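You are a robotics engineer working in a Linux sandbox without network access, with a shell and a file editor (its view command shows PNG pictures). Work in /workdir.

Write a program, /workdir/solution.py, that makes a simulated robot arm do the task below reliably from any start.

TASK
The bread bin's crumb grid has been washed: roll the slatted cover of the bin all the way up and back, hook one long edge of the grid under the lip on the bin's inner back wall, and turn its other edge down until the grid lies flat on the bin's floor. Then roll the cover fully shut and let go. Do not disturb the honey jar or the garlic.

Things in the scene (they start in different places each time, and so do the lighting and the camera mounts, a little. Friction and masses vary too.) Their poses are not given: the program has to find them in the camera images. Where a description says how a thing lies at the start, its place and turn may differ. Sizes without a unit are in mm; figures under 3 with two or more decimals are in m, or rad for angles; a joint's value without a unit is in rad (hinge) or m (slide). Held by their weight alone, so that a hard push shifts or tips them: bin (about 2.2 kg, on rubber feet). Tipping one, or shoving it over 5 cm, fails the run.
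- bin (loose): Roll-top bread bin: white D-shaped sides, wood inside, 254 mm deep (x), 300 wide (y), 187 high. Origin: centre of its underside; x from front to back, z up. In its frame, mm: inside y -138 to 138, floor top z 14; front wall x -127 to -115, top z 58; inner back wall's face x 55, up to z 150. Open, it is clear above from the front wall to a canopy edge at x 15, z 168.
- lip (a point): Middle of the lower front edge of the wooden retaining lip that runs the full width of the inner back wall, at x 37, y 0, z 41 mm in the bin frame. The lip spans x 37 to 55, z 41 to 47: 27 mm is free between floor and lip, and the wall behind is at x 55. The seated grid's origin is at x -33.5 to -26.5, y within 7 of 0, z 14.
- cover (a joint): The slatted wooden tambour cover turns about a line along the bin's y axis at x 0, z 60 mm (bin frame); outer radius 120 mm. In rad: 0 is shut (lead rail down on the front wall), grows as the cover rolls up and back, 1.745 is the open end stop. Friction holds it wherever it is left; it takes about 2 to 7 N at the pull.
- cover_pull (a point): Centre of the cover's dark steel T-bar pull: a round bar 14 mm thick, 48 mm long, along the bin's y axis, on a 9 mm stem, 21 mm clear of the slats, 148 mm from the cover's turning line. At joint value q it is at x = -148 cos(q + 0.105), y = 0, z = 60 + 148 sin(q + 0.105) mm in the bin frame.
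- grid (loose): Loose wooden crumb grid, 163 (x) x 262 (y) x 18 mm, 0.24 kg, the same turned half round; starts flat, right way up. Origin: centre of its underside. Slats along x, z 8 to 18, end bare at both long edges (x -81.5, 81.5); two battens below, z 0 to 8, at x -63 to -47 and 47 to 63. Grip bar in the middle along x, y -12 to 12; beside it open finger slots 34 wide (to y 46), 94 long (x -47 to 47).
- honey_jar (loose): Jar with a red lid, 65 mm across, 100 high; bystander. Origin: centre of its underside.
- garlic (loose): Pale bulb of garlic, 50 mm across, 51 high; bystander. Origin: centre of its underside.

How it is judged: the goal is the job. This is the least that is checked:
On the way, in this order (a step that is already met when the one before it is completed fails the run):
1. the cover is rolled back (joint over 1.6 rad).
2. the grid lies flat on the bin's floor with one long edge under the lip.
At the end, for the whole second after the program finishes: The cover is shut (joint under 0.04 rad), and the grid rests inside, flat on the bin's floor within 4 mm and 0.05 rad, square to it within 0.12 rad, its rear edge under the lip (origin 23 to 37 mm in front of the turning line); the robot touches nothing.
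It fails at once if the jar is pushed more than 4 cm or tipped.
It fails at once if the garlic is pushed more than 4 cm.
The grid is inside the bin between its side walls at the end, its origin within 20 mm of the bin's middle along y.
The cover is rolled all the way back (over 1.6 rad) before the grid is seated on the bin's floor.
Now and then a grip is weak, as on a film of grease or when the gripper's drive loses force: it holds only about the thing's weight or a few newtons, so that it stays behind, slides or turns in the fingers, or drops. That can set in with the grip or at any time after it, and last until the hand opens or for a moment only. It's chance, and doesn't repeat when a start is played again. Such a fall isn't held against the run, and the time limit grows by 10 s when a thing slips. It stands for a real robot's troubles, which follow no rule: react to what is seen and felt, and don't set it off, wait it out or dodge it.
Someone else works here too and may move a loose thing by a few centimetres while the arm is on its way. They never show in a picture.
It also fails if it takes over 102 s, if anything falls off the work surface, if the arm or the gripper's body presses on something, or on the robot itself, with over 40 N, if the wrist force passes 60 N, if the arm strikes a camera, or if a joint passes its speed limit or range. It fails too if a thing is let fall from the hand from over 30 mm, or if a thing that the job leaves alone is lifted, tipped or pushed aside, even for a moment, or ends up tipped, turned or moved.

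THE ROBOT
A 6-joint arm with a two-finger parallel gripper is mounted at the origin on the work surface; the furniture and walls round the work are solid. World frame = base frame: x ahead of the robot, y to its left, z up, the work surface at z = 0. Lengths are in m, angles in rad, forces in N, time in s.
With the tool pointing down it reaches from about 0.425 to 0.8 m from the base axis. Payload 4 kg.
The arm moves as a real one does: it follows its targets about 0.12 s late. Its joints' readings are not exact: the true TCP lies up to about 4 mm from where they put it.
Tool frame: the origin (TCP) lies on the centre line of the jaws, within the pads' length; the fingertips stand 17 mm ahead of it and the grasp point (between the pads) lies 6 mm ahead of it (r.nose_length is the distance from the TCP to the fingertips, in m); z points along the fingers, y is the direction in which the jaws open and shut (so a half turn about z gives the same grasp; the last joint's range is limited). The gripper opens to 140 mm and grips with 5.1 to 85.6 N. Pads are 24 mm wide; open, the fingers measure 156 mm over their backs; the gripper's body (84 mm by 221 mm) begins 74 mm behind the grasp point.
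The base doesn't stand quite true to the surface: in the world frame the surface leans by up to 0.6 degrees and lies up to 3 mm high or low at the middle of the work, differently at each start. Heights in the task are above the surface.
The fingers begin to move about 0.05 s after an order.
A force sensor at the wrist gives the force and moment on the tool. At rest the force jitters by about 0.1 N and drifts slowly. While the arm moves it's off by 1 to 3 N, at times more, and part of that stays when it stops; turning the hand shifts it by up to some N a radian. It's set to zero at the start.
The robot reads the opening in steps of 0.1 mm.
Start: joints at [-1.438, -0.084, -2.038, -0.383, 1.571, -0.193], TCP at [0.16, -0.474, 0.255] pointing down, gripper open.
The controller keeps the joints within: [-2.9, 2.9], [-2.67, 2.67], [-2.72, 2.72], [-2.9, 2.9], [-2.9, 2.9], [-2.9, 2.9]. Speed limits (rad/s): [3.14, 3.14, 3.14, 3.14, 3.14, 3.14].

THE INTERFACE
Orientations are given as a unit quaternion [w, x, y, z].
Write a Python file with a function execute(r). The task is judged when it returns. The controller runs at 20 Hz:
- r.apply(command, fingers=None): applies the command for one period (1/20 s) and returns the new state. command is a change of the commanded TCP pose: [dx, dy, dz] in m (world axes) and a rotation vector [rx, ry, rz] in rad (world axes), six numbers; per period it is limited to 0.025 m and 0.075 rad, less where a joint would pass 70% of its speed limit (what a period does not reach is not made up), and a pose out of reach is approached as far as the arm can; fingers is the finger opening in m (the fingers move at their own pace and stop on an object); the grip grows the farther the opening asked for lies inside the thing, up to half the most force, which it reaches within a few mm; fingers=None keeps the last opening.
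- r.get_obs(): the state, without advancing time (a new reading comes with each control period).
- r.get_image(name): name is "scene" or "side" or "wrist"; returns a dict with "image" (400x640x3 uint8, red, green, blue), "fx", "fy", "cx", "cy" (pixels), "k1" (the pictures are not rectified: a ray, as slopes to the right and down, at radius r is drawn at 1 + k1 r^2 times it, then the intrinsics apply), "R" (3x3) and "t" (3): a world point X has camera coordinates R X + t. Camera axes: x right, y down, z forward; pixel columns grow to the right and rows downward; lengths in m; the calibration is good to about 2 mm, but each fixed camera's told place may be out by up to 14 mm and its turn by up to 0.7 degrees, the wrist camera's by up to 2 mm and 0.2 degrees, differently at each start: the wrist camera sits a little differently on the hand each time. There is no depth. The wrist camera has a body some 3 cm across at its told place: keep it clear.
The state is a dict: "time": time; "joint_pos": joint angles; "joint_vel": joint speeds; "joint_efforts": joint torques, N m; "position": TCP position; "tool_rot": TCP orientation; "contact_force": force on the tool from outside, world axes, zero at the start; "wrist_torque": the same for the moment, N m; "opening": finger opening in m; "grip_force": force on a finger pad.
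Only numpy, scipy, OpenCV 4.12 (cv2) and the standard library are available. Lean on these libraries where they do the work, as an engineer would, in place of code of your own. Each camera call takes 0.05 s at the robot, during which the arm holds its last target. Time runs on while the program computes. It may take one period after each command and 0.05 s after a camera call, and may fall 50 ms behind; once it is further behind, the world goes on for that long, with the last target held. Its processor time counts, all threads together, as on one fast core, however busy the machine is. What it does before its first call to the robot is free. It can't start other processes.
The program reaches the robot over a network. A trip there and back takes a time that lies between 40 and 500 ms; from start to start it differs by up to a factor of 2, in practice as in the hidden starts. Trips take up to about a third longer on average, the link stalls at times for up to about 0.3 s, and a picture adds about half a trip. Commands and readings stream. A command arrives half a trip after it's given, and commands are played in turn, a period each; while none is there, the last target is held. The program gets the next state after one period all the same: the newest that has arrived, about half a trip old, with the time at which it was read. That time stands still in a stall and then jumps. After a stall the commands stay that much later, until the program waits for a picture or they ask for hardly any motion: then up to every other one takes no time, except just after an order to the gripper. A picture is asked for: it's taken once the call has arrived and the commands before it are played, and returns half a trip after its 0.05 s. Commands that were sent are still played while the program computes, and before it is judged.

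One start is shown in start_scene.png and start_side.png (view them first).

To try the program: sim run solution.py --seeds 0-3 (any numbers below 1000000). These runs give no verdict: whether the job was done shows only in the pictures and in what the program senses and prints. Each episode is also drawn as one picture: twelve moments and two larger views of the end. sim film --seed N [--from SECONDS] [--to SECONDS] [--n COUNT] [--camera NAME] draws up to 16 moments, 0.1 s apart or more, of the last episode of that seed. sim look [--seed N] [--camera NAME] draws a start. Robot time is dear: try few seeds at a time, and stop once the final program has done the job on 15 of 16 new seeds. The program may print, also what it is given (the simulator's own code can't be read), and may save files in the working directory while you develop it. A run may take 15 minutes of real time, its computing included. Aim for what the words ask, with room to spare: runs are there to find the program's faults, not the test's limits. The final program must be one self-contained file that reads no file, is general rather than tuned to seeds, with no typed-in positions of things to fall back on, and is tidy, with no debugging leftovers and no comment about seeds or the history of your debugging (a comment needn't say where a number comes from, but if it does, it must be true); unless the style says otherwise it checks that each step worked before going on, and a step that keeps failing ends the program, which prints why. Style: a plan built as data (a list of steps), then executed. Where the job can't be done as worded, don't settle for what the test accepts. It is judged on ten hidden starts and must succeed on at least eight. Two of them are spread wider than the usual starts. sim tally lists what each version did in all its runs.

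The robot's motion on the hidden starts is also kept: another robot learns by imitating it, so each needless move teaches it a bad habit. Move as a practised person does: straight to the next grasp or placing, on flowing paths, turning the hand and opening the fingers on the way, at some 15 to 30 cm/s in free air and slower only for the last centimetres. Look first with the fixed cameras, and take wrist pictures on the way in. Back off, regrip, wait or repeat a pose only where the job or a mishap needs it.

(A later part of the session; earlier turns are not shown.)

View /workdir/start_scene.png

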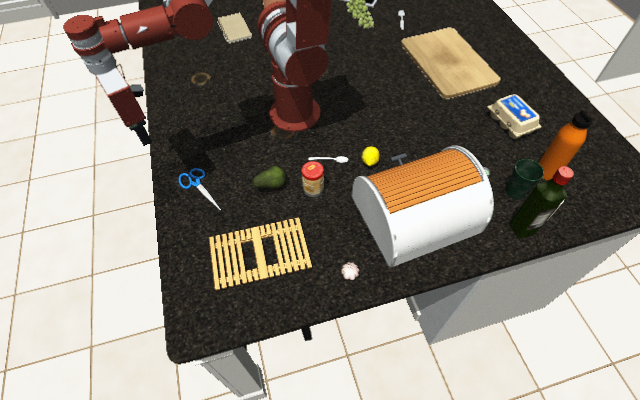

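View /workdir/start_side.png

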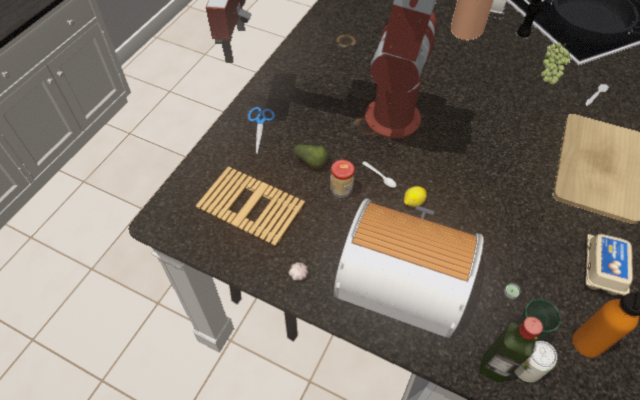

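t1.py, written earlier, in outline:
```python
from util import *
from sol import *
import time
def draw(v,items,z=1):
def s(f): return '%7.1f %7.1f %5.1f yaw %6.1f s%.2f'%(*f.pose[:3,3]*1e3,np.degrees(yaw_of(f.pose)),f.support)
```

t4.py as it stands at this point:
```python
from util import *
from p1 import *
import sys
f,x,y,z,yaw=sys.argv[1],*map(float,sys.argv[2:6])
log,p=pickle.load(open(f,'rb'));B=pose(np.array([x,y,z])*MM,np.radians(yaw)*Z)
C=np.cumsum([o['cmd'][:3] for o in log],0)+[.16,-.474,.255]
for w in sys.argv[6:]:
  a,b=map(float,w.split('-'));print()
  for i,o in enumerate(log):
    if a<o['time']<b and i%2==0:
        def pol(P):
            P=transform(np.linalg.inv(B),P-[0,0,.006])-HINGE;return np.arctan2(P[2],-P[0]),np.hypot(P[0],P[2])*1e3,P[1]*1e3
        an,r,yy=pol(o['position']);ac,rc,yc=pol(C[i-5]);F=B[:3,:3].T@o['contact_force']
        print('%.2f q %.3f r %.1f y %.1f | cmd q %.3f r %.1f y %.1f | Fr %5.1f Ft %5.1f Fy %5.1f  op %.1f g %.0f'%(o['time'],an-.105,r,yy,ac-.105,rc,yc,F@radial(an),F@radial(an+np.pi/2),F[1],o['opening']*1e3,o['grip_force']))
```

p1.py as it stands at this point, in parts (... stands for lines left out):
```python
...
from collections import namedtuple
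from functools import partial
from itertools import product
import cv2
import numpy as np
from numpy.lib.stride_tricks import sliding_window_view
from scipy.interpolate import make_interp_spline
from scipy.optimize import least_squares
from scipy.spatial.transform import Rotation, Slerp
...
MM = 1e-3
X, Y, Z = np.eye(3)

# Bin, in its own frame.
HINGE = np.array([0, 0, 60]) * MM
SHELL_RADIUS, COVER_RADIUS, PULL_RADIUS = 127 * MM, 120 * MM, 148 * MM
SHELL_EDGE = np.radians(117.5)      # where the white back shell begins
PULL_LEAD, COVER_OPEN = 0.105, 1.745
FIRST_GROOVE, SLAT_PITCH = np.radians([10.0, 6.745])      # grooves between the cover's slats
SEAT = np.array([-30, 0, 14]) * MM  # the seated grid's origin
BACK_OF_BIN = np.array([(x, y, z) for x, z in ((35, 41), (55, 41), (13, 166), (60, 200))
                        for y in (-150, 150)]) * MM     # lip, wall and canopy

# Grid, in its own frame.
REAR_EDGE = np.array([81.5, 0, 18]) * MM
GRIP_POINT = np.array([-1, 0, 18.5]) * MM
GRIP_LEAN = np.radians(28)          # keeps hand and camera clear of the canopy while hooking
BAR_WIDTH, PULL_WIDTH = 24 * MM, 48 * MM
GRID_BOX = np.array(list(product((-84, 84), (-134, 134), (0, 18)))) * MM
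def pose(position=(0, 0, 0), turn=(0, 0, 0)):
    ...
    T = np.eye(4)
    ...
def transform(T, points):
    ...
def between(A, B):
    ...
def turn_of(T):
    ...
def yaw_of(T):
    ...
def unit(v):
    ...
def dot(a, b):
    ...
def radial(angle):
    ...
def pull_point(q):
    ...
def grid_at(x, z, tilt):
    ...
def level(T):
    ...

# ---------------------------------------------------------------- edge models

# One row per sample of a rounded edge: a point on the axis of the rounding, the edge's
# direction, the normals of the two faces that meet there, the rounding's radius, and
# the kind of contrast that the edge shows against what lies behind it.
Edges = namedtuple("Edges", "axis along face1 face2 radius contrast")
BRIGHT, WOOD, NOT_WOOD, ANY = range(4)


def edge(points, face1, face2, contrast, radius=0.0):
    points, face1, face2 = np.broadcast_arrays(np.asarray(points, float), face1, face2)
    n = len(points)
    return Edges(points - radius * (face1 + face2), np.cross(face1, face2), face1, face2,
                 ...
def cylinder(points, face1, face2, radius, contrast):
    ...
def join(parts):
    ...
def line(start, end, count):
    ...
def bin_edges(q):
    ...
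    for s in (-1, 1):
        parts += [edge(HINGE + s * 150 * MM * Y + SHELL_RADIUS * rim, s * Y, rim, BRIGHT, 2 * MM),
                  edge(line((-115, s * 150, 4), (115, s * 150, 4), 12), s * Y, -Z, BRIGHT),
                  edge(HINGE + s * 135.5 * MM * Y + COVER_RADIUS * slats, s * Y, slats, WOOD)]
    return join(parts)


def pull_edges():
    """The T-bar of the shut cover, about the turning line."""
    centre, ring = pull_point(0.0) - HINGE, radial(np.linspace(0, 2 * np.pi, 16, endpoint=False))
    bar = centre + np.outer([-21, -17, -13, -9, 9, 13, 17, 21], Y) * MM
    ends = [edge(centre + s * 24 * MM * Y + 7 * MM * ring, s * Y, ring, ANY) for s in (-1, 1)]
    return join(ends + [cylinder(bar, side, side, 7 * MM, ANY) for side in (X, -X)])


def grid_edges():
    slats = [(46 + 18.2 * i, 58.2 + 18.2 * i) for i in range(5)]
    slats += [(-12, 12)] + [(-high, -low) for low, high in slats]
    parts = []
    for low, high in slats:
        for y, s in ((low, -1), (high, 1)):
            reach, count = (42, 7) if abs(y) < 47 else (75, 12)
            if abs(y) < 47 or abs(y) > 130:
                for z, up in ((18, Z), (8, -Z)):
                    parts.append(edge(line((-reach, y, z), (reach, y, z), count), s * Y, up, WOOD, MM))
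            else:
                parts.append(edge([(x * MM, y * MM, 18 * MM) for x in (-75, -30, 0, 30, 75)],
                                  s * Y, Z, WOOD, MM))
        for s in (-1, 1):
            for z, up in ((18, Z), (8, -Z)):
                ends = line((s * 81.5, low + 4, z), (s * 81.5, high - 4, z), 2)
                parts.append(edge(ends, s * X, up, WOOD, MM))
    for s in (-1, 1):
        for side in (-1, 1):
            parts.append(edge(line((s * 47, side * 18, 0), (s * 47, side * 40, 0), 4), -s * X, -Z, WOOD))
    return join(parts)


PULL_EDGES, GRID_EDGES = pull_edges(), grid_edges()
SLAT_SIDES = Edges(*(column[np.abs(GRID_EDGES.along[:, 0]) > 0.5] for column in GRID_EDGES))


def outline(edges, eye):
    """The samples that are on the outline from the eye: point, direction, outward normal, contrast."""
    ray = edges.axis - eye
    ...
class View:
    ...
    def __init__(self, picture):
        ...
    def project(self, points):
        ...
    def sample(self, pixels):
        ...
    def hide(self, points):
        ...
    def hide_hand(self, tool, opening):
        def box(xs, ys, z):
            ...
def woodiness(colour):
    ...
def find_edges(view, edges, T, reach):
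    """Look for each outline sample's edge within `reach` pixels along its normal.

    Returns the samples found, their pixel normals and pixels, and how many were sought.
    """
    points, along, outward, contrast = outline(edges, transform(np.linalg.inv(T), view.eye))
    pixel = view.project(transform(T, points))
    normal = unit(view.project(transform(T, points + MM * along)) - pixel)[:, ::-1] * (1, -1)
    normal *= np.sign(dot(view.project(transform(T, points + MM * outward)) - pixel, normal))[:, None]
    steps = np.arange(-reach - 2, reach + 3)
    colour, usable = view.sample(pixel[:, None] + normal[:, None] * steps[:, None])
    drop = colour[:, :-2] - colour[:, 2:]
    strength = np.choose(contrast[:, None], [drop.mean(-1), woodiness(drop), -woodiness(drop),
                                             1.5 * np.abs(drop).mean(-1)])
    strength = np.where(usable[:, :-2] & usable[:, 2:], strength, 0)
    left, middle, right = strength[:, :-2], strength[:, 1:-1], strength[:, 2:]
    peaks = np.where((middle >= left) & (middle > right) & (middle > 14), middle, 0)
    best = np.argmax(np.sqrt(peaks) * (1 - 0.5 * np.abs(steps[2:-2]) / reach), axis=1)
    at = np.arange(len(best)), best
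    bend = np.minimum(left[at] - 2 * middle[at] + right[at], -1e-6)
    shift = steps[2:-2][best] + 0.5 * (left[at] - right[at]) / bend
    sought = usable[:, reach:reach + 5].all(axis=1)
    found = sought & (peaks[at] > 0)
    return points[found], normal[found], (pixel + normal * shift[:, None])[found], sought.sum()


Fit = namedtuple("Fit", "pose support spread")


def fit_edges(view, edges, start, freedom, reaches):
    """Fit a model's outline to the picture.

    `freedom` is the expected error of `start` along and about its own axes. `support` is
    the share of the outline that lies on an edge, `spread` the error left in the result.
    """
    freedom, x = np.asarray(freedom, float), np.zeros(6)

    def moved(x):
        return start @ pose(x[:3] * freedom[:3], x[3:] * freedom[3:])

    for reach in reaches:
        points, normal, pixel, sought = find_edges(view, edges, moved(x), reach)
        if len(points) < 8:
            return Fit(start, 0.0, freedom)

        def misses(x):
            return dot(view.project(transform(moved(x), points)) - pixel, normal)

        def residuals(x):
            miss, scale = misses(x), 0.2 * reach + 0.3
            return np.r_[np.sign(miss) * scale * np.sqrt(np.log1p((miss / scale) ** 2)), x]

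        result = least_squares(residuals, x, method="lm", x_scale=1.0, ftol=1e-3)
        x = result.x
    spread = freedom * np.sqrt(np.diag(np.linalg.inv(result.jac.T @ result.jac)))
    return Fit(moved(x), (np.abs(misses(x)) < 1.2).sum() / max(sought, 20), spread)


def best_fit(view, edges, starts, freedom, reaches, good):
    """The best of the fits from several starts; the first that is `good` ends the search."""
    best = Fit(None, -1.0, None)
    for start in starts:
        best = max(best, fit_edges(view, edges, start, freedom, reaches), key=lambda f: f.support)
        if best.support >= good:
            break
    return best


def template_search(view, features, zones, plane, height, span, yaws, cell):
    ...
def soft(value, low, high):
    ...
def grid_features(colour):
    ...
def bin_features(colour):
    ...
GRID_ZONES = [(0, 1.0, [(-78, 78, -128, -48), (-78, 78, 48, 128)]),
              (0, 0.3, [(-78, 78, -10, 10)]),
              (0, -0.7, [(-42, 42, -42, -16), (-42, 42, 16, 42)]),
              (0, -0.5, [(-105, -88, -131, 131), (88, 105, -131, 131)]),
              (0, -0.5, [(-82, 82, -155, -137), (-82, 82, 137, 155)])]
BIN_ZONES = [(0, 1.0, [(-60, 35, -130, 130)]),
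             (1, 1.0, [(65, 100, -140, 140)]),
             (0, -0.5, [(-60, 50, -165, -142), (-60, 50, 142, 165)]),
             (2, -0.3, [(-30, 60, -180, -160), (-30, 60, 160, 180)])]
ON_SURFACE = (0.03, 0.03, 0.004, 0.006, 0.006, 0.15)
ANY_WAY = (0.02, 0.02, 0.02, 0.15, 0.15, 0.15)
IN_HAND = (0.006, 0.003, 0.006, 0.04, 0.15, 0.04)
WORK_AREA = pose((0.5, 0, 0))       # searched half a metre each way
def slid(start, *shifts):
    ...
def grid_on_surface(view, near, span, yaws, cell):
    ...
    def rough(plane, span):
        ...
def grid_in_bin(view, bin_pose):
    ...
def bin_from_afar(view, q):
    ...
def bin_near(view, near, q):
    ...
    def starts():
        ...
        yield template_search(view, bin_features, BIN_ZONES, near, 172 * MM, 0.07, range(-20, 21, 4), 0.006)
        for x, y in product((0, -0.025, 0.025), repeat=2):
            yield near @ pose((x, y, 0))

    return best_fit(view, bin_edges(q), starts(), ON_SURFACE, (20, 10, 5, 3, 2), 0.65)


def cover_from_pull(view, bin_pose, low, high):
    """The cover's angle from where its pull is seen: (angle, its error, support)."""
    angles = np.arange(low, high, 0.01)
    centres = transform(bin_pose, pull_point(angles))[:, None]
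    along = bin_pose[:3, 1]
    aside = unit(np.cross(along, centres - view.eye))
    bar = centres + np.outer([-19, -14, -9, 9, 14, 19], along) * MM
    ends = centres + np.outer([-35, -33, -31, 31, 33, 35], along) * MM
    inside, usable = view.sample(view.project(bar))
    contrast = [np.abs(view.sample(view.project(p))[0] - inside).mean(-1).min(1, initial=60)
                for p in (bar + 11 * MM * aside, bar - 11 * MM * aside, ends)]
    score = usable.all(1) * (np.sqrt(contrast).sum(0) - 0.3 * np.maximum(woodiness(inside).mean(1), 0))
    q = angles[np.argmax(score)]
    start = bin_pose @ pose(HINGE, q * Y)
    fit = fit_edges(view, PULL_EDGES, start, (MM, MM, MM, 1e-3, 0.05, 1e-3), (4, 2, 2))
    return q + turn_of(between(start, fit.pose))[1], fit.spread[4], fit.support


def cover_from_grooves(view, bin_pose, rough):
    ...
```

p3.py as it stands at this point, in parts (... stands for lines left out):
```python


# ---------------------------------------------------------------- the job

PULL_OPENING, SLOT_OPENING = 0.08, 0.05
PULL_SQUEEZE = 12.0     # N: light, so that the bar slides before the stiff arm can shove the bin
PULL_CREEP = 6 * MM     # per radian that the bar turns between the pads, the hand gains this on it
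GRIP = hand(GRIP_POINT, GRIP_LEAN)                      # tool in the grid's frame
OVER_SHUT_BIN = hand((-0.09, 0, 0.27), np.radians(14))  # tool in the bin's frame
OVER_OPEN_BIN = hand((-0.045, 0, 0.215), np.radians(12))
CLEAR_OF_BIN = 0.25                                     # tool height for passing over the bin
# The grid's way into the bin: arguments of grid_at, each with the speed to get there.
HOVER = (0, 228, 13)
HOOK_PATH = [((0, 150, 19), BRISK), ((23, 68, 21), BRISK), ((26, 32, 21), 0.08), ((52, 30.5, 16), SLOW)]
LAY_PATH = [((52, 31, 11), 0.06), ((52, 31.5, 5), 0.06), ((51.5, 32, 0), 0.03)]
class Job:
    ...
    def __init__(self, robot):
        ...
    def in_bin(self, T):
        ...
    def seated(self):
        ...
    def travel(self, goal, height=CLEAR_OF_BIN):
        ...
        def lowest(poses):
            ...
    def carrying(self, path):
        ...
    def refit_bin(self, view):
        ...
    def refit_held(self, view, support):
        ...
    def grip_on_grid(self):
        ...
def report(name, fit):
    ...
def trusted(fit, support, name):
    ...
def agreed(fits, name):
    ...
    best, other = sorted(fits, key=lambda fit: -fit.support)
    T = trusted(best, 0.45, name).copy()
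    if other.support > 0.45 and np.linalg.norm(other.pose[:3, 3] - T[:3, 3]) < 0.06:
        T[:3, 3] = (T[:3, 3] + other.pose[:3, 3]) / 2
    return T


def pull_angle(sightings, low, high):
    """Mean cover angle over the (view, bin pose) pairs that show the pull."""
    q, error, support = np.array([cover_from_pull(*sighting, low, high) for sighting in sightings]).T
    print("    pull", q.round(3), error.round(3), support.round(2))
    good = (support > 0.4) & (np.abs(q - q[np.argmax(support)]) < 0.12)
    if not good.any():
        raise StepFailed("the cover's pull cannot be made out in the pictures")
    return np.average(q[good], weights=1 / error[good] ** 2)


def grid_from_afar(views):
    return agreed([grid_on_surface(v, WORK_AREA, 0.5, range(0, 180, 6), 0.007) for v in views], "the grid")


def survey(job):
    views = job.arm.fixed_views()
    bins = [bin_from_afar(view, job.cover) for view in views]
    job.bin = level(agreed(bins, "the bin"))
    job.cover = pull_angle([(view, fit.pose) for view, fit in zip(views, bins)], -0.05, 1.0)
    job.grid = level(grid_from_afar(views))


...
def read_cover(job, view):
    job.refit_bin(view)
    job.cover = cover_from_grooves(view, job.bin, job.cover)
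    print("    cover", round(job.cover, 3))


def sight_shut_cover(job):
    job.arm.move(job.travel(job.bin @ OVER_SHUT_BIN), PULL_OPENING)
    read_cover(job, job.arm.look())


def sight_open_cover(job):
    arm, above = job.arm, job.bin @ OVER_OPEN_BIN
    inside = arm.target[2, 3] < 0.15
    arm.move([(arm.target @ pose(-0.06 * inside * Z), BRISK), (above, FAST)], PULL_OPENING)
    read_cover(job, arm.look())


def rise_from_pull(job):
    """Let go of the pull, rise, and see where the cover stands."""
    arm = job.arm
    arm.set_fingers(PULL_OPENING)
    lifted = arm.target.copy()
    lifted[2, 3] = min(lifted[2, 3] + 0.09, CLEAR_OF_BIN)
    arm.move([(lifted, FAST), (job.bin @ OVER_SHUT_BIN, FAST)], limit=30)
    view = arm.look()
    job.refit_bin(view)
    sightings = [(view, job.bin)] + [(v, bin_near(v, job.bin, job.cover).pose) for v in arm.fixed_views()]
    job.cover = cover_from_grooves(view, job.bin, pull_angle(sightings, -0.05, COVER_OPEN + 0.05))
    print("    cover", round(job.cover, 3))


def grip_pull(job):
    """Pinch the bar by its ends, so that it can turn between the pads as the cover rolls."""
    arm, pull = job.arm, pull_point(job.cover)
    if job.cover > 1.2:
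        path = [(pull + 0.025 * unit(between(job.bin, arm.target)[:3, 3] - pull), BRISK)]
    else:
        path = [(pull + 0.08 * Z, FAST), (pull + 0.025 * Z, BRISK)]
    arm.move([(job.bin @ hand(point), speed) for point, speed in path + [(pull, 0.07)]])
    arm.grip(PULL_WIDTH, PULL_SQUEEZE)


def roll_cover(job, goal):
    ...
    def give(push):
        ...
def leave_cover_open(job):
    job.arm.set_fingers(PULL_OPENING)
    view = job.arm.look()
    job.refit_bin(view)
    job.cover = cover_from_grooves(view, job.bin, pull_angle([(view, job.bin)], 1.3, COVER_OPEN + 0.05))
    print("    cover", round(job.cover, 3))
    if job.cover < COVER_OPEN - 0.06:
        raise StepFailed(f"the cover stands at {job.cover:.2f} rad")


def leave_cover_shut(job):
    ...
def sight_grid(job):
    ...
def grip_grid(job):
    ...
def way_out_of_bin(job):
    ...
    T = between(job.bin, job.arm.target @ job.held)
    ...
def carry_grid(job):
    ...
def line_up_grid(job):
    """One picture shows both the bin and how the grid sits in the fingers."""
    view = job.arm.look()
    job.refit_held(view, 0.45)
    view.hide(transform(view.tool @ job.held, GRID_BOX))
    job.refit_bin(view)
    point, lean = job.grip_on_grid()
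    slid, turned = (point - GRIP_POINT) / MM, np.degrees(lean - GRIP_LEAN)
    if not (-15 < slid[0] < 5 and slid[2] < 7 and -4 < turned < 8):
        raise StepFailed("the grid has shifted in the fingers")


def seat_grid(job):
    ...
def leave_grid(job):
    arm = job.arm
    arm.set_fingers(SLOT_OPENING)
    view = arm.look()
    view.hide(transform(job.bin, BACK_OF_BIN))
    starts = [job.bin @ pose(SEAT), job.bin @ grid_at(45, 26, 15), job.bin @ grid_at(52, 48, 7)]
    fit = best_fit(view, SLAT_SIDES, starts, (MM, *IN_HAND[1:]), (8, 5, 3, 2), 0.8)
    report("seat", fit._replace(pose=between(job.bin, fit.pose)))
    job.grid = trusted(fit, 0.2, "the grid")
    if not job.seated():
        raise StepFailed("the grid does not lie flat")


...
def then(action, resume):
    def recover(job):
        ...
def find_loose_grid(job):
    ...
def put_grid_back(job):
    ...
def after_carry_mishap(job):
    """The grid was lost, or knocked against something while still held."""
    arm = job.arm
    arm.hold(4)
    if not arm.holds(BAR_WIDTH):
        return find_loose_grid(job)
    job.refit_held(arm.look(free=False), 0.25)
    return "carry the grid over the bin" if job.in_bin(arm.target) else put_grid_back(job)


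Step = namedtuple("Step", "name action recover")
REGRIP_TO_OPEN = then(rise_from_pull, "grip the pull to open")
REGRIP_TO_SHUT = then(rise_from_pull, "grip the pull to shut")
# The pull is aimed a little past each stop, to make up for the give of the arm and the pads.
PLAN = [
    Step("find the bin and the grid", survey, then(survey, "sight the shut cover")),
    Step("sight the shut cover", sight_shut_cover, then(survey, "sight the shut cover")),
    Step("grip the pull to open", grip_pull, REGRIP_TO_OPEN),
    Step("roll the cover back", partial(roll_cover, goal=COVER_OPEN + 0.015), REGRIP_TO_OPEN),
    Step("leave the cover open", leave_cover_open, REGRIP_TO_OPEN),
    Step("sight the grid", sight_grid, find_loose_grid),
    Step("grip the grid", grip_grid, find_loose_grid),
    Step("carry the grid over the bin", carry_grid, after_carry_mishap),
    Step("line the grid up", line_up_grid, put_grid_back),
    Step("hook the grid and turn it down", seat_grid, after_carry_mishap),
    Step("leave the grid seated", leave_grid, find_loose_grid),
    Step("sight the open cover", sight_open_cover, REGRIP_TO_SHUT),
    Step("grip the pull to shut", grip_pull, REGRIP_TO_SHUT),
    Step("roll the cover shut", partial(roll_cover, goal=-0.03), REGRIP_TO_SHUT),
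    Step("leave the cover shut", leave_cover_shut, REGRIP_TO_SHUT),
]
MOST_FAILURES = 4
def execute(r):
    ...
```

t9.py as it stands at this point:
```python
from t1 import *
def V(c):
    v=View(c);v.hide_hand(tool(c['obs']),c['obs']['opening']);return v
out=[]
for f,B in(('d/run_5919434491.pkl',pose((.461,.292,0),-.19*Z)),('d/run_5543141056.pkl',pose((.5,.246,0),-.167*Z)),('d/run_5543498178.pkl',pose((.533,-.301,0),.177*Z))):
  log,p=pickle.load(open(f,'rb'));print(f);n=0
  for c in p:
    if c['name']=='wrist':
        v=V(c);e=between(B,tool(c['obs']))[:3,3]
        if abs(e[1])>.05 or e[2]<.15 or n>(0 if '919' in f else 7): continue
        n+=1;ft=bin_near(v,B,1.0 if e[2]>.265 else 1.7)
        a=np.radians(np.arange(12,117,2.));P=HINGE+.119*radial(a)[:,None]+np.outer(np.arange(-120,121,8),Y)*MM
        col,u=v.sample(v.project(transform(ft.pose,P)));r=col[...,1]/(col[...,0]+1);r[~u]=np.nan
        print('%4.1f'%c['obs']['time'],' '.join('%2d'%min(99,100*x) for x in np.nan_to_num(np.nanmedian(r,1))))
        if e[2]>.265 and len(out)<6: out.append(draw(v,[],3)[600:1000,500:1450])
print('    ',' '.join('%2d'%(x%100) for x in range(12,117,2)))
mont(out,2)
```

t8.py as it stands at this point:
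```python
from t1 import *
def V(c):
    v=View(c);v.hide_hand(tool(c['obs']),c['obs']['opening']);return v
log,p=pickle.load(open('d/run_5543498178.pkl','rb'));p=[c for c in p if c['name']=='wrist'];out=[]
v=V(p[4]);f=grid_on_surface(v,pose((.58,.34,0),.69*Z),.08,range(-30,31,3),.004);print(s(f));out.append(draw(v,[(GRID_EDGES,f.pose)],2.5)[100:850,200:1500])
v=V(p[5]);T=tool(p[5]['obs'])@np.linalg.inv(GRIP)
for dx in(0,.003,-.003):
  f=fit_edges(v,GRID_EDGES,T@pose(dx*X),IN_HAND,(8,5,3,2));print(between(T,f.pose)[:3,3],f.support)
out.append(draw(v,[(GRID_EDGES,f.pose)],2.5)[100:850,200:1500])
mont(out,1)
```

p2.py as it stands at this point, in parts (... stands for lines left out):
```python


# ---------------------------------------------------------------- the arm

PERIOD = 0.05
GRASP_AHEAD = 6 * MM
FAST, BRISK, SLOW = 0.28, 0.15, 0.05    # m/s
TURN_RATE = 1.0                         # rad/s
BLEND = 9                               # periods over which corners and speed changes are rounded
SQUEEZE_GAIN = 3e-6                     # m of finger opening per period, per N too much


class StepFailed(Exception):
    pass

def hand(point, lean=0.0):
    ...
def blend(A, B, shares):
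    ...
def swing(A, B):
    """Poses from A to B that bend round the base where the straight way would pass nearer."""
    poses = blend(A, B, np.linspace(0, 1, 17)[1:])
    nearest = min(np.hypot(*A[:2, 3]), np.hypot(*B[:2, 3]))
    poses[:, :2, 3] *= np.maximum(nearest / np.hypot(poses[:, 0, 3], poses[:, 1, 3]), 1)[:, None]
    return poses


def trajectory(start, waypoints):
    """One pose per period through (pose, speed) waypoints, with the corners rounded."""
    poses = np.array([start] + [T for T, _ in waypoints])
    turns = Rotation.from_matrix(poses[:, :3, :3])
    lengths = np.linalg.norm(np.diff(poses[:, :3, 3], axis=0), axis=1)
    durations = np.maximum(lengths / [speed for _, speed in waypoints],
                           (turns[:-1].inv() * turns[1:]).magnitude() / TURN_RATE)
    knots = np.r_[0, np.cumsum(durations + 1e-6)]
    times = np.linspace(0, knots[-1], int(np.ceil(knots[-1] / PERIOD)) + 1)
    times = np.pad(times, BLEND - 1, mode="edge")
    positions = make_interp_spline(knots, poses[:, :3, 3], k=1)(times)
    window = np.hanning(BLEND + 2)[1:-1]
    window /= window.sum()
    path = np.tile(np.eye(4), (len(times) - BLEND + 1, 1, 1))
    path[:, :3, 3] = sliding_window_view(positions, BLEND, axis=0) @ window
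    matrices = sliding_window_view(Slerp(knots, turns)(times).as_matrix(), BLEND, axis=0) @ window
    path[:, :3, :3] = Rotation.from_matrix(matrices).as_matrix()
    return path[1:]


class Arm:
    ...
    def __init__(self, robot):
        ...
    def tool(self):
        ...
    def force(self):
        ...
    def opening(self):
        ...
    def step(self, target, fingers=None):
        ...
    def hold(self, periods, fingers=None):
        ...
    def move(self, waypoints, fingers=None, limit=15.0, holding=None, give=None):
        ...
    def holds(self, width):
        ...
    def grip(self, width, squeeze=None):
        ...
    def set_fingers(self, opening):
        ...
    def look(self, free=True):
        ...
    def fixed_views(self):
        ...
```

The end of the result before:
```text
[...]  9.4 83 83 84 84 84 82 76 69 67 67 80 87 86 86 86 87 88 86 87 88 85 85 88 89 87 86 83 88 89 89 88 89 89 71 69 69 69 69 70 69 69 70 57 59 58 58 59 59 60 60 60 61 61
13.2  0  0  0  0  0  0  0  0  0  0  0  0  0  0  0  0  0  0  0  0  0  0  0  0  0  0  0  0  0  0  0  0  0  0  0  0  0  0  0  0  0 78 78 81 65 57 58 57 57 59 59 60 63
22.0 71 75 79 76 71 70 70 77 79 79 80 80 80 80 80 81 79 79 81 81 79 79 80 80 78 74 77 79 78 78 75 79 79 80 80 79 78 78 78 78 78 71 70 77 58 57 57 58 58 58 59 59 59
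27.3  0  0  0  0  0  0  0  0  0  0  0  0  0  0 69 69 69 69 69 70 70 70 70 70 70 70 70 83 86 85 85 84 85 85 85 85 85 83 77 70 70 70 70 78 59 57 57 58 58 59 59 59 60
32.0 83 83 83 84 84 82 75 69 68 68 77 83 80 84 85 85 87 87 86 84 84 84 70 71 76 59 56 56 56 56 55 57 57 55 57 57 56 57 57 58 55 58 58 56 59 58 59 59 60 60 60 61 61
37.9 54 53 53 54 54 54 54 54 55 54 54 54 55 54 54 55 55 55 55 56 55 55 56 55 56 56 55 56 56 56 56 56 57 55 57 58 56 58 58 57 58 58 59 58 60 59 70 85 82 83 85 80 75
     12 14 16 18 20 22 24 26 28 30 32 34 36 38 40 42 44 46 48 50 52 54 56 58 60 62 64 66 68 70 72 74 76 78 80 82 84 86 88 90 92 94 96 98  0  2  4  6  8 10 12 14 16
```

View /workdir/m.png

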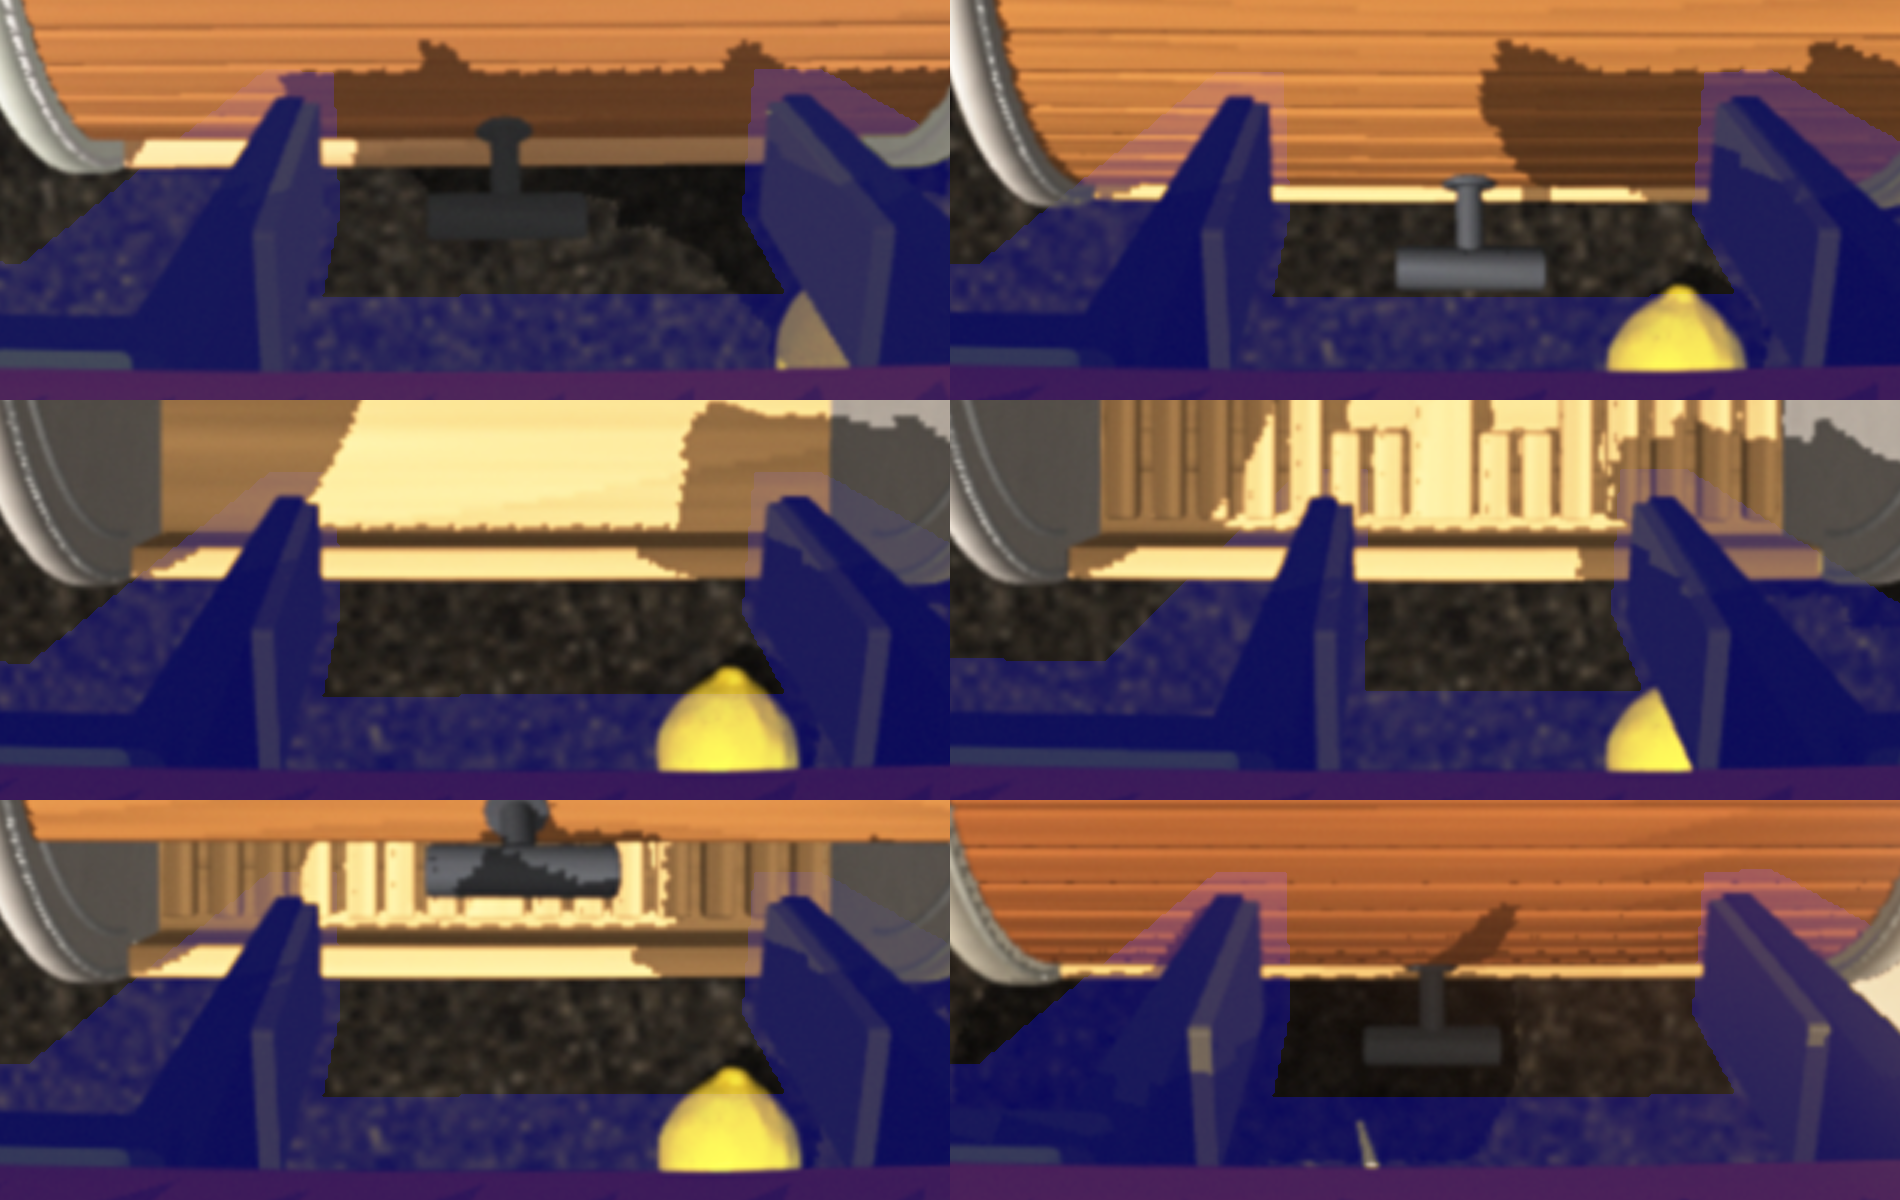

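```bash
cd /workdir; python3 - <<'E'
def sub(s,a,b):
    assert a in s,a
    return s.replace(a,b)
def cut(s,a,b,new=''):
    i=s.index(a);j=s.index(b,i) if b else len(s);return s[:i]+new+s[j:]
s=open('p1.py').read()
s=cut(s,'def pull_edges','def grid_edges')
s=sub(s,"PULL_EDGES, GRID_EDGES = pull_edges(), grid_edges()","GRID_EDGES = grid_edges()")
s=sub(s,"BRIGHT, WOOD, NOT_WOOD, ANY = range(4)","BRIGHT, WOOD, NOT_WOOD = range(3)")
s=sub(s,""", -woodiness(drop),
                                             1.5 * np.abs(drop).mean(-1)])""",", -woodiness(drop)])")
s=sub(s,"FIRST_GROOVE, SLAT_PITCH =","COVER_ARC = np.radians(104)\nFIRST_GROOVE, SLAT_PITCH =")
s=sub(s,'"pose support spread"','"pose support"');s=sub(s,"Fit(start, 0.0, freedom)","Fit(start, 0.0)");s=sub(s,"Fit(None, -1.0, None)","Fit(None, -1.0)")
s=sub(s,"lies on an edge, `spread` the error left in the result.","lies on an edge.")
s=cut(s,"        result = least_squares","\n\n\ndef best_fit",'''        x = least_squares(residuals, x, method="lm", x_scale=1.0, ftol=1e-3).x
    return Fit(moved(x), (np.abs(misses(x)) < 1.2).sum() / max(sought, 20))''')
s=cut(s,'def cover_from_pull',None,'''def cover_angle(view, bin_pose):
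    """The cover's angle: roughly by the arc that is orange, then finely by the slats' grooves."""
    angles = np.arange(0.2, SHELL_EDGE - 0.03, 0.002)
    points = HINGE + 117.7 * MM * radial(angles)[:, None] + line((0, -120, 0), (0, 120, 0), 31)
    colour, usable = view.sample(view.project(transform(bin_pose, points)))

    seen = usable.sum(1) >= 8
    paleness = np.nanmedian(np.where(usable, colour[..., 1] / (colour[..., 0] + 1), np.nan)[seen], axis=1)
    orange = np.clip((np.percentile(paleness, 5) + 0.075 - paleness) / 0.03, -1, 1)
    candidates = np.arange(-0.03, COVER_OPEN + 0.05, 0.005)
    past_lead = angles[seen] - candidates[:, None]
    rough = candidates[np.argmax(((past_lead > 0) & (past_lead < COVER_ARC)) @ orange)]

    light = np.log(colour.sum(-1) + 10)
    depth = np.minimum(light[:-20], light[20:]) - light[10:-10]
    depth = (np.clip(depth, 0, 0.3) * usable[10:-10]).mean(1) * (angles[10:-10] > 0.6)
    candidates = rough + np.linspace(-0.5, 0.5, 59) * SLAT_PITCH
    grooves = candidates[:, None] + FIRST_GROOVE + SLAT_PITCH * np.arange(14)
    score = np.interp(grooves, angles[10:-10], depth, left=0, right=0).sum(1)
    print("    rough", round(rough, 3))
    return candidates[np.argmax(score)] if score.max() > 0.05 else rough
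''')
open('p1.py','w').write(s)
s=open('p3.py').read()
s=cut(s,'def pull_angle','def grid_from_afar')
s=cut(s,"    bins = [bin_from_afar","    job.grid = level",'    job.bin = level(agreed([bin_from_afar(view, job.cover) for view in views], "the bin"))\n')
s=sub(s,"cover_from_grooves(view, job.bin, job.cover)","cover_angle(view, job.bin)")
s=cut(s,"    view = arm.look()\n    job.refit_bin(view)\n    sightings","\n\ndef grip_pull","    read_cover(job, arm.look())\n")
s=cut(s,"    view = job.arm.look()\n    job.refit_bin(view)\n    job.cover = cover_from","    if job.cover < COVER_OPEN","    read_cover(job, job.arm.look())\n")
open('p3.py','w').write(s)
E
cat p1.py p2.py p3.py > sol.py; cat > t10.py <<'E'
from t1 import *
def V(c):
    v=View(c);v.hide_hand(tool(c['obs']),c['obs']['opening']);return v
for f,B in(('d/run_5919434491.pkl',pose((.461,.292,0),-.19*Z)),('d/run_5529120465.pkl',pose((.461,.292,0),-.19*Z)),('d/run_5690577997.pkl',pose((.5,.246,0),-.167*Z)),('d/run_5927047251.pkl',pose((.5,.246,0),-.167*Z)),('d/run_5543498178.pkl',pose((.533,-.301,0),.177*Z))):
  log,p=pickle.load(open(f,'rb'));print(f)
  for c in p:
    if c['name']=='wrist':
        v=V(c);e=between(B,tool(c['obs']))[:3,3]
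        if abs(e[1])>.05 or e[2]<.15 or .23<e[2]<.26: continue
        ft=bin_near(v,B,1.0 if e[2]>.265 else 1.7);print(round(cover_angle(v,ft.pose),3))
  print([(round(o['time'],2),int(np.argmax(abs(o['joint_vel'])))) for o in log if abs(o['joint_vel']).max()>1.7])
E
python3 t10.py | paste -sd' ' | sed 's/d\/run/\n&/g'; python3 t4.py d/run_5927047251.pkl 498.2 245.7 0 -9.3 6.6-9.8 25.2-28.4
```

```text

d/run_5919434491.pkl     rough 0.31 0.265     rough 0.295 0.265     rough 0.3 0.265     rough 0.3 0.265 [] 
d/run_5529120465.pkl     rough 0.31 0.265     rough 1.73 1.677     rough 1.675 1.699     rough 1.745 1.739     rough 1.74 1.754 [(27.76, 3), (27.81, 3), (27.86, 3), (27.91, 3), (27.95, 3), (28.01, 3)] 
d/run_5690577997.pkl     rough 0.195 0.154     rough 1.675 1.697     rough 0.775 0.779     rough 1.67 1.688     rough 0.825 0.829     rough 1.675 1.695     rough 0.755 0.755 [] 
d/run_5927047251.pkl     rough 0.205 0.154     rough 1.79 1.739     rough 1.74 1.752     rough 0.0 0.002 [(22.93, 3), (22.98, 3), (23.03, 3), (23.08, 3), (23.12, 3), (23.17, 3), (23.21, 3)] 
d/run_5543498178.pkl     rough 0.01 0.014     rough 1.725 1.772     rough 1.655 1.675     rough 1.745 1.739     rough 1.745 1.757     rough 1.07 1.074     rough 0.0 0.002     rough 0.0 0.0     rough 0.0 0.002     rough 0.0 0.002 [(26.69, 3)]

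6.70 q 0.267 r 148.9 y 0.1 | cmd q 0.263 r 148.3 y -0.1 | Fr  -0.1 Ft  -0.4 Fy   0.3  op 76.4 g 0
6.80 q 0.268 r 148.8 y 0.2 | cmd q 0.263 r 148.3 y -0.1 | Fr  -0.2 Ft  -0.3 Fy   0.4  op 57.6 g 0
6.90 q 0.265 r 148.7 y -0.8 | cmd q 0.263 r 148.3 y -0.1 | Fr   4.7 Ft   2.1 Fy  -5.4  op 48.8 g 3
6.99 q 0.263 r 148.7 y -1.2 | cmd q 0.263 r 148.3 y -0.1 | Fr   3.9 Ft   1.5 Fy  -5.3  op 47.9 g 14
7.11 q 0.263 r 148.7 y -1.2 | cmd q 0.263 r 148.3 y -0.1 | Fr   3.9 Ft   1.5 Fy  -5.1  op 47.8 g 15
7.20 q 0.263 r 148.7 y -1.2 | cmd q 0.264 r 148.3 y -0.1 | Fr   3.6 Ft   1.7 Fy  -4.7  op 47.8 g 16
7.30 q 0.270 r 148.8 y -1.3 | cmd q 0.280 r 148.3 y -0.1 | Fr  -8.3 Ft  -5.7 Fy   2.5  op 47.8 g 16
7.40 q 0.309 r 148.9 y -1.3 | cmd q 0.330 r 148.1 y -0.2 | Fr  -7.4 Ft  -6.9 Fy   2.0  op 47.8 g 15
7.50 q 0.380 r 149.0 y -1.3 | cmd q 0.415 r 148.0 y -0.3 | Fr  -3.3 Ft  -6.5 Fy  -0.2  op 47.8 g 15
7.59 q 0.463 r 148.9 y -1.4 | cmd q 0.515 r 148.0 y -0.3 | Fr   1.1 Ft  -5.1 Fy  -2.7  op 47.9 g 14
7.69 q 0.561 r 148.8 y -1.4 | cmd q 0.616 r 148.2 y -0.4 | Fr   4.2 Ft  -6.0 Fy  -4.6  op 47.9 g 13
7.80 q 0.670 r 148.5 y -1.4 | cmd q 0.716 r 148.5 y -0.4 | Fr   5.6 Ft  -5.5 Fy  -5.1  op 47.9 g 13
7.89 q 0.765 r 148.4 y -1.5 | cmd q 0.816 r 148.8 y -0.5 | Fr   0.7 Ft  -5.2 Fy  -4.3  op 47.9 g 13
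7.99 q 0.869 r 148.6 y -1.5 | cmd q 0.916 r 149.2 y -0.5 | Fr  -1.5 Ft  -5.0 Fy  -2.1  op 47.9 g 12
8.10 q 0.977 r 148.7 y -1.5 | cmd q 1.016 r 149.7 y -0.6 | Fr  -0.7 Ft  -3.4 Fy  -2.9  op 47.9 g 12
8.20 q 1.078 r 148.9 y -1.5 | cmd q 1.115 r 150.2 y -0.7 | Fr  -1.2 Ft  -3.9 Fy  -2.8  op 47.9 g 12
8.30 q 1.178 r 149.1 y -1.5 | cmd q 1.214 r 150.6 y -0.7 | Fr  -1.2 Ft  -4.2 Fy  -2.1  op 47.9 g 12
8.40 q 1.278 r 149.3 y -1.5 | cmd q 1.312 r 151.1 y -0.8 | Fr  -1.4 Ft  -3.3 Fy  -2.4  op 47.9 g 12
8.49 q 1.370 r 149.5 y -1.5 | cmd q 1.411 r 151.7 y -0.8 | Fr  -1.8 Ft  -2.8 Fy  -3.3  op 47.9 g 12
8.60 q 1.475 r 149.7 y -1.4 | cmd q 1.506 r 152.2 y -0.8 | Fr  -2.1 Ft  -2.4 Fy  -2.1  op 47.9 g 12
8.70 q 1.560 r 150.0 y -1.4 | cmd q 1.589 r 152.9 y -0.8 | Fr  -2.1 Ft  -2.3 Fy  -1.6  op 47.9 g 12
8.80 q 1.623 r 150.2 y -1.4 | cmd q 1.647 r 153.4 y -0.9 | Fr  -3.0 Ft  -1.8 Fy  -1.5  op 47.9 g 12
8.90 q 1.666 r 150.3 y -1.3 | cmd q 1.686 r 153.7 y -0.9 | Fr  -6.1 Ft  -1.9 Fy  -1.1  op 47.9 g 12
8.99 q 1.698 r 150.5 y -1.3 | cmd q 1.719 r 153.9 y -0.9 | Fr  -8.1 Ft  -2.8 Fy  -1.7  op 47.9 g 12
9.10 q 1.732 r 150.7 y -1.3 | cmd q 1.749 r 154.1 y -0.9 | Fr -10.5 Ft  -2.2 Fy  -1.6  op 47.9 g 12
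9.19 q 1.754 r 150.9 y -1.2 | cmd q 1.772 r 154.3 y -0.9 | Fr -11.5 Ft  -1.6 Fy  -1.8  op 47.9 g 12
9.30 q 1.769 r 151.5 y -1.2 | cmd q 1.782 r 154.3 y -0.9 | Fr  -8.7 Ft  -3.9 Fy  -3.2  op 47.9 g 12
9.40 q 1.773 r 151.9 y -1.2 | cmd q 1.784 r 154.2 y -0.9 | Fr  -8.3 Ft  -4.9 Fy  -3.2  op 47.9 g 12
9.50 q 1.779 r 154.3 y -0.5 | cmd q 1.784 r 154.2 y -0.9 | Fr  -2.3 Ft   0.5 Fy   0.5  op 51.5 g 0
9.60 q 1.788 r 158.9 y 0.4 | cmd q 1.784 r 154.2 y -0.9 | Fr   0.6 Ft  -0.1 Fy   0.0  op 70.3 g 0
9.62 q 1.787 r 158.4 y 0.3 | cmd q 1.784 r 154.2 y -0.9 | Fr  -0.4 Ft  -0.4 Fy   0.1  op 73.2 g 0
9.79 q 1.787 r 158.5 y 0.3 | cmd q 1.784 r 154.2 y -0.9 | Fr   0.1 Ft  -0.2 Fy   0.2  op 79.9 g 0

25.29 q 1.744 r 149.7 y -0.1 | cmd q 1.739 r 156.1 y -0.5 | Fr  -0.8 Ft   0.0 Fy   0.4  op 52.5 g 0
25.38 q 1.745 r 149.7 y -1.0 | cmd q 1.739 r 156.1 y -0.5 | Fr   0.8 Ft  -4.7 Fy  -4.2  op 48.4 g 2
25.49 q 1.746 r 149.6 y -1.2 | cmd q 1.739 r 156.1 y -0.5 | Fr   1.2 Ft  -3.9 Fy  -4.2  op 47.8 g 15
25.59 q 1.746 r 149.6 y -1.2 | cmd q 1.739 r 156.1 y -0.5 | Fr   1.2 Ft  -4.1 Fy  -4.0  op 47.8 g 15
25.70 q 1.746 r 149.6 y -1.2 | cmd q 1.738 r 156.1 y -0.5 | Fr   1.2 Ft  -4.2 Fy  -3.9  op 47.8 g 16
25.80 q 1.745 r 149.7 y -1.3 | cmd q 1.723 r 156.0 y -0.5 | Fr  -1.8 Ft   5.2 Fy   0.3  op 47.8 g 15
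25.88 q 1.726 r 149.7 y -1.3 | cmd q 1.675 r 155.8 y -0.5 | Fr  -1.1 Ft   7.6 Fy   1.3  op 47.8 g 15
25.99 q 1.665 r 149.7 y -1.4 | cmd q 1.595 r 155.6 y -0.5 | Fr  -1.9 Ft   7.8 Fy   0.6  op 47.9 g 14
26.09 q 1.578 r 149.7 y -1.4 | cmd q 1.500 r 155.6 y -0.6 | Fr  -1.7 Ft   6.7 Fy  -0.5  op 47.9 g 14
26.19 q 1.482 r 149.8 y -1.4 | cmd q 1.405 r 155.6 y -0.5 | Fr  -3.4 Ft   5.9 Fy  -0.7  op 47.9 g 13
26.29 q 1.384 r 150.0 y -1.5 | cmd q 1.310 r 155.6 y -0.5 | Fr  -4.2 Ft   5.5 Fy  -0.9  op 47.9 g 13
26.39 q 1.287 r 150.2 y -1.5 | cmd q 1.214 r 155.5 y -0.5 | Fr  -3.8 Ft   5.4 Fy  -1.3  op 47.9 g 12
26.49 q 1.191 r 150.5 y -1.5 | cmd q 1.119 r 155.5 y -0.5 | Fr  -3.0 Ft   5.3 Fy  -1.5  op 47.9 g 12
26.58 q 1.104 r 150.7 y -1.5 | cmd q 1.024 r 155.4 y -0.4 | Fr  -3.0 Ft   5.1 Fy  -2.9  op 47.9 g 12
26.69 q 1.002 r 150.9 y -1.5 | cmd q 0.928 r 155.3 y -0.4 | Fr  -0.1 Ft   5.3 Fy  -3.8  op 47.9 g 12
26.79 q 0.909 r 151.1 y -1.5 | cmd q 0.833 r 155.2 y -0.4 | Fr   4.9 Ft   5.6 Fy  -6.4  op 47.9 g 12
26.88 q 0.822 r 151.0 y -1.4 | cmd q 0.737 r 155.0 y -0.3 | Fr   8.0 Ft   4.7 Fy  -9.2  op 47.9 g 12
26.98 q 0.721 r 150.8 y -1.4 | cmd q 0.641 r 154.9 y -0.3 | Fr   8.7 Ft   3.2 Fy  -9.3  op 47.9 g 12
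27.09 q 0.614 r 150.7 y -1.3 | cmd q 0.545 r 154.7 y -0.3 | Fr   6.7 Ft   3.9 Fy  -9.2  op 47.9 g 12
27.18 q 0.521 r 150.7 y -1.3 | cmd q 0.450 r 154.6 y -0.3 | Fr   5.5 Ft   3.7 Fy  -9.0  op 47.9 g 12
27.28 q 0.421 r 150.6 y -1.2 | cmd q 0.354 r 154.5 y -0.3 | Fr   3.6 Ft   3.2 Fy  -8.5  op 47.9 g 12
27.39 q 0.313 r 150.6 y -1.2 | cmd q 0.258 r 154.4 y -0.3 | Fr   3.3 Ft   3.1 Fy  -8.7  op 47.9 g 12
27.49 q 0.216 r 150.7 y -1.1 | cmd q 0.170 r 154.4 y -0.4 | Fr   0.5 Ft   2.7 Fy  -7.6  op 47.9 g 12
27.60 q 0.125 r 150.8 y -1.1 | cmd q 0.101 r 154.4 y -0.4 | Fr  -0.5 Ft   2.2 Fy  -7.2  op 47.9 g 12
27.69 q 0.068 r 150.9 y -1.0 | cmd q 0.056 r 154.5 y -0.5 | Fr  -1.7 Ft   2.2 Fy  -5.9  op 47.9 g 12
27.79 q 0.025 r 151.0 y -1.0 | cmd q 0.022 r 154.4 y -0.5 | Fr  -1.6 Ft   2.5 Fy  -6.5  op 47.9 g 12
27.89 q -0.005 r 150.8 y -0.9 | cmd q -0.005 r 154.4 y -0.6 | Fr  11.8 Ft  21.8 Fy -13.9  op 47.9 g 12
27.99 q -0.018 r 149.3 y -0.9 | cmd q -0.021 r 154.4 y -0.6 | Fr   8.6 Ft  22.8 Fy -14.4  op 47.9 g 12
28.09 q -0.027 r 148.6 y -0.9 | cmd q -0.026 r 154.4 y -0.7 | Fr   6.7 Ft  22.7 Fy -14.3  op 47.9 g 12
28.19 q -0.030 r 148.4 y -0.8 | cmd q -0.026 r 154.4 y -0.7 | Fr   6.3 Ft  23.1 Fy -14.7  op 47.9 g 12
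28.29 q -0.035 r 149.4 y 0.2 | cmd q -0.026 r 154.4 y -0.7 | Fr  -3.3 Ft   2.4 Fy  -2.1  op 50.5 g 1
28.36 q -0.049 r 153.1 y 1.7 | cmd q -0.026 r 154.4 y -0.7 | Fr   2.2 Ft  -0.8 Fy   1.1  op 61.7 g 0
```

```bash
cd /workdir; cat > ed.py <<'E'
def sub(s,a,b):
    assert a in s,a
    return s.replace(a,b)
def cut(s,a,b,new=''):
    i=s.index(a);j=s.index(b,i) if b else len(s);return s[:i]+new+s[j:]
E
python3 - <<'E'
from ed import *
s=open('p1.py').read()
s=cut(s,"    points = HINGE + 117.7","    seen =",'''
    def unrolled(radius):
        points = HINGE + radius * radial(angles)[:, None] + line((0, -120, 0), (0, 120, 0), 31)
        return view.sample(view.project(transform(bin_pose, points)))

    colour, usable = unrolled(COVER_RADIUS - 0.7 * MM)
''')
s=sub(s,"    light = np.log(","    colour, usable = unrolled(GROOVE_RADIUS)\n    light = np.log(")
s=sub(s,"    candidates = rough + np.linspace(-0.5, 0.5, 59) * SLAT_PITCH\n","    candidates = np.clip(rough, 0.035, COVER_OPEN - 0.035) + np.linspace(-0.5, 0.5, 59) * SLAT_PITCH\n")
s=sub(s,"COVER_ARC = np.radians(104)\n","COVER_ARC, GROOVE_RADIUS = np.radians(104), 117.7 * MM\n")
open('p1.py','w').write(s)
s=open('p2.py').read()
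s=sub(s,"TURN_RATE = 1.0                         # rad/s\n","""TURN_RATE, JOINT_RATE = 1.0, 1.4        # rad/s
SHOULDER_HEIGHT, SIDE_OFFSET = 0.3015, 0.0956
UPPER_ARM, FOREARM, WRIST_LINK, TOOL_LINK = 0.3155, 0.3128, 0.227, 0.2434
""")
s=sub(s,"def trajectory(",'''def arm_angles(poses):
    """The first four joints' angles at the tool poses."""
    pointing = poses[:, :3, 2]
    wrist = poses[:, :3, 3] - TOOL_LINK * pointing
    offset = np.clip(SIDE_OFFSET / np.hypot(wrist[:, 0], wrist[:, 1]), 0, 1)
    base = np.arctan2(wrist[:, 1], wrist[:, 0]) - np.arcsin(offset)
    ahead = np.stack([np.cos(base), np.sin(base), 0 * base], -1)
    link = unit(np.cross(pointing, np.cross(Z, ahead)))
    end = wrist - WRIST_LINK * link
    out, up = dot(end, ahead), end[:, 2] - SHOULDER_HEIGHT
    bend = np.arccos(np.clip((out ** 2 + up ** 2 - UPPER_ARM ** 2 - FOREARM ** 2) / (2 * UPPER_ARM * FOREARM), -1, 1))
    shoulder = np.arctan2(out, up) - np.arctan2(FOREARM * np.sin(bend), UPPER_ARM + FOREARM * np.cos(bend))
    return np.stack([base, shoulder, -bend, np.arctan2(dot(link, ahead), link[:, 2]) - shoulder - bend], -1)


def trajectory(''')
s=cut(s,"    durations = np.maximum(","    knots =",'''    joints = arm_angles(poses)
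    if np.any((joints[1:, 2] < -2.68) | (joints[1:, 2] > -0.2) | (np.abs(joints[1:, 3]) > 2.8)):
        raise StepFailed("the pose is out of the arm's reach")
    durations = np.max([lengths / [speed for _, speed in waypoints],
                        (turns[:-1].inv() * turns[1:]).magnitude() / TURN_RATE,
                        np.abs(np.diff(joints, axis=0)).max(1) / JOINT_RATE], axis=0)
''')
open('p2.py','w').write(s)
s=open('p3.py').read()
s=sub(s,"PULL_CREEP = 6","PULL_CREEP = 5");s=sub(s,"COVER_OPEN + 0.015)","COVER_OPEN + 0.02)");s=sub(s,"goal=-0.03","goal=-0.025")
open('p3.py','w').write(s)
E
cat p1.py p2.py p3.py > sol.py;python3 t10.py | paste -sd' ' | sed 's/d\/run/\n&/g'; python3 -c "
from t1 import *
log,p=pickle.load(open('d/run_5927047251.pkl','rb'))
print(abs(arm_angles(np.array([tool(o) for o in log]))-np.array([o['joint_pos'][:4] for o in log])).max(0))"
```

```text

d/run_5919434491.pkl     rough 0.375 0.383     rough 0.37 0.382     rough 0.375 0.383     rough 0.37 0.382 [] 
d/run_5529120465.pkl     rough 0.375 0.383     rough 1.69 1.678     rough 1.67 1.698     rough 1.75 1.74     rough 1.735 1.755 [(27.76, 3), (27.81, 3), (27.86, 3), (27.91, 3), (27.95, 3), (28.01, 3)] 
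d/run_5690577997.pkl     rough 0.28 0.272     rough 1.67 1.696     rough 0.79 0.778     rough 1.665 1.689     rough 0.835 0.829     rough 1.67 1.694     rough 0.77 0.756 [] 
d/run_5927047251.pkl     rough 0.275 0.271     rough 1.79 1.738     rough 1.735 1.753     rough -0.01 0.003 [(22.93, 3), (22.98, 3), (23.03, 3), (23.08, 3), (23.12, 3), (23.17, 3), (23.21, 3)] 
d/run_5543498178.pkl     rough 0.0 0.013     rough 1.705 1.654     rough 1.65 1.674     rough 1.745 1.738     rough 1.74 1.757     rough 1.08 1.074     rough -0.01 0.003     rough -0.01 0.0     rough -0.01 0.003     rough -0.01 0.003 [(26.69, 3)]
[0.0001 0.0004 0.0004 0.0004]
```

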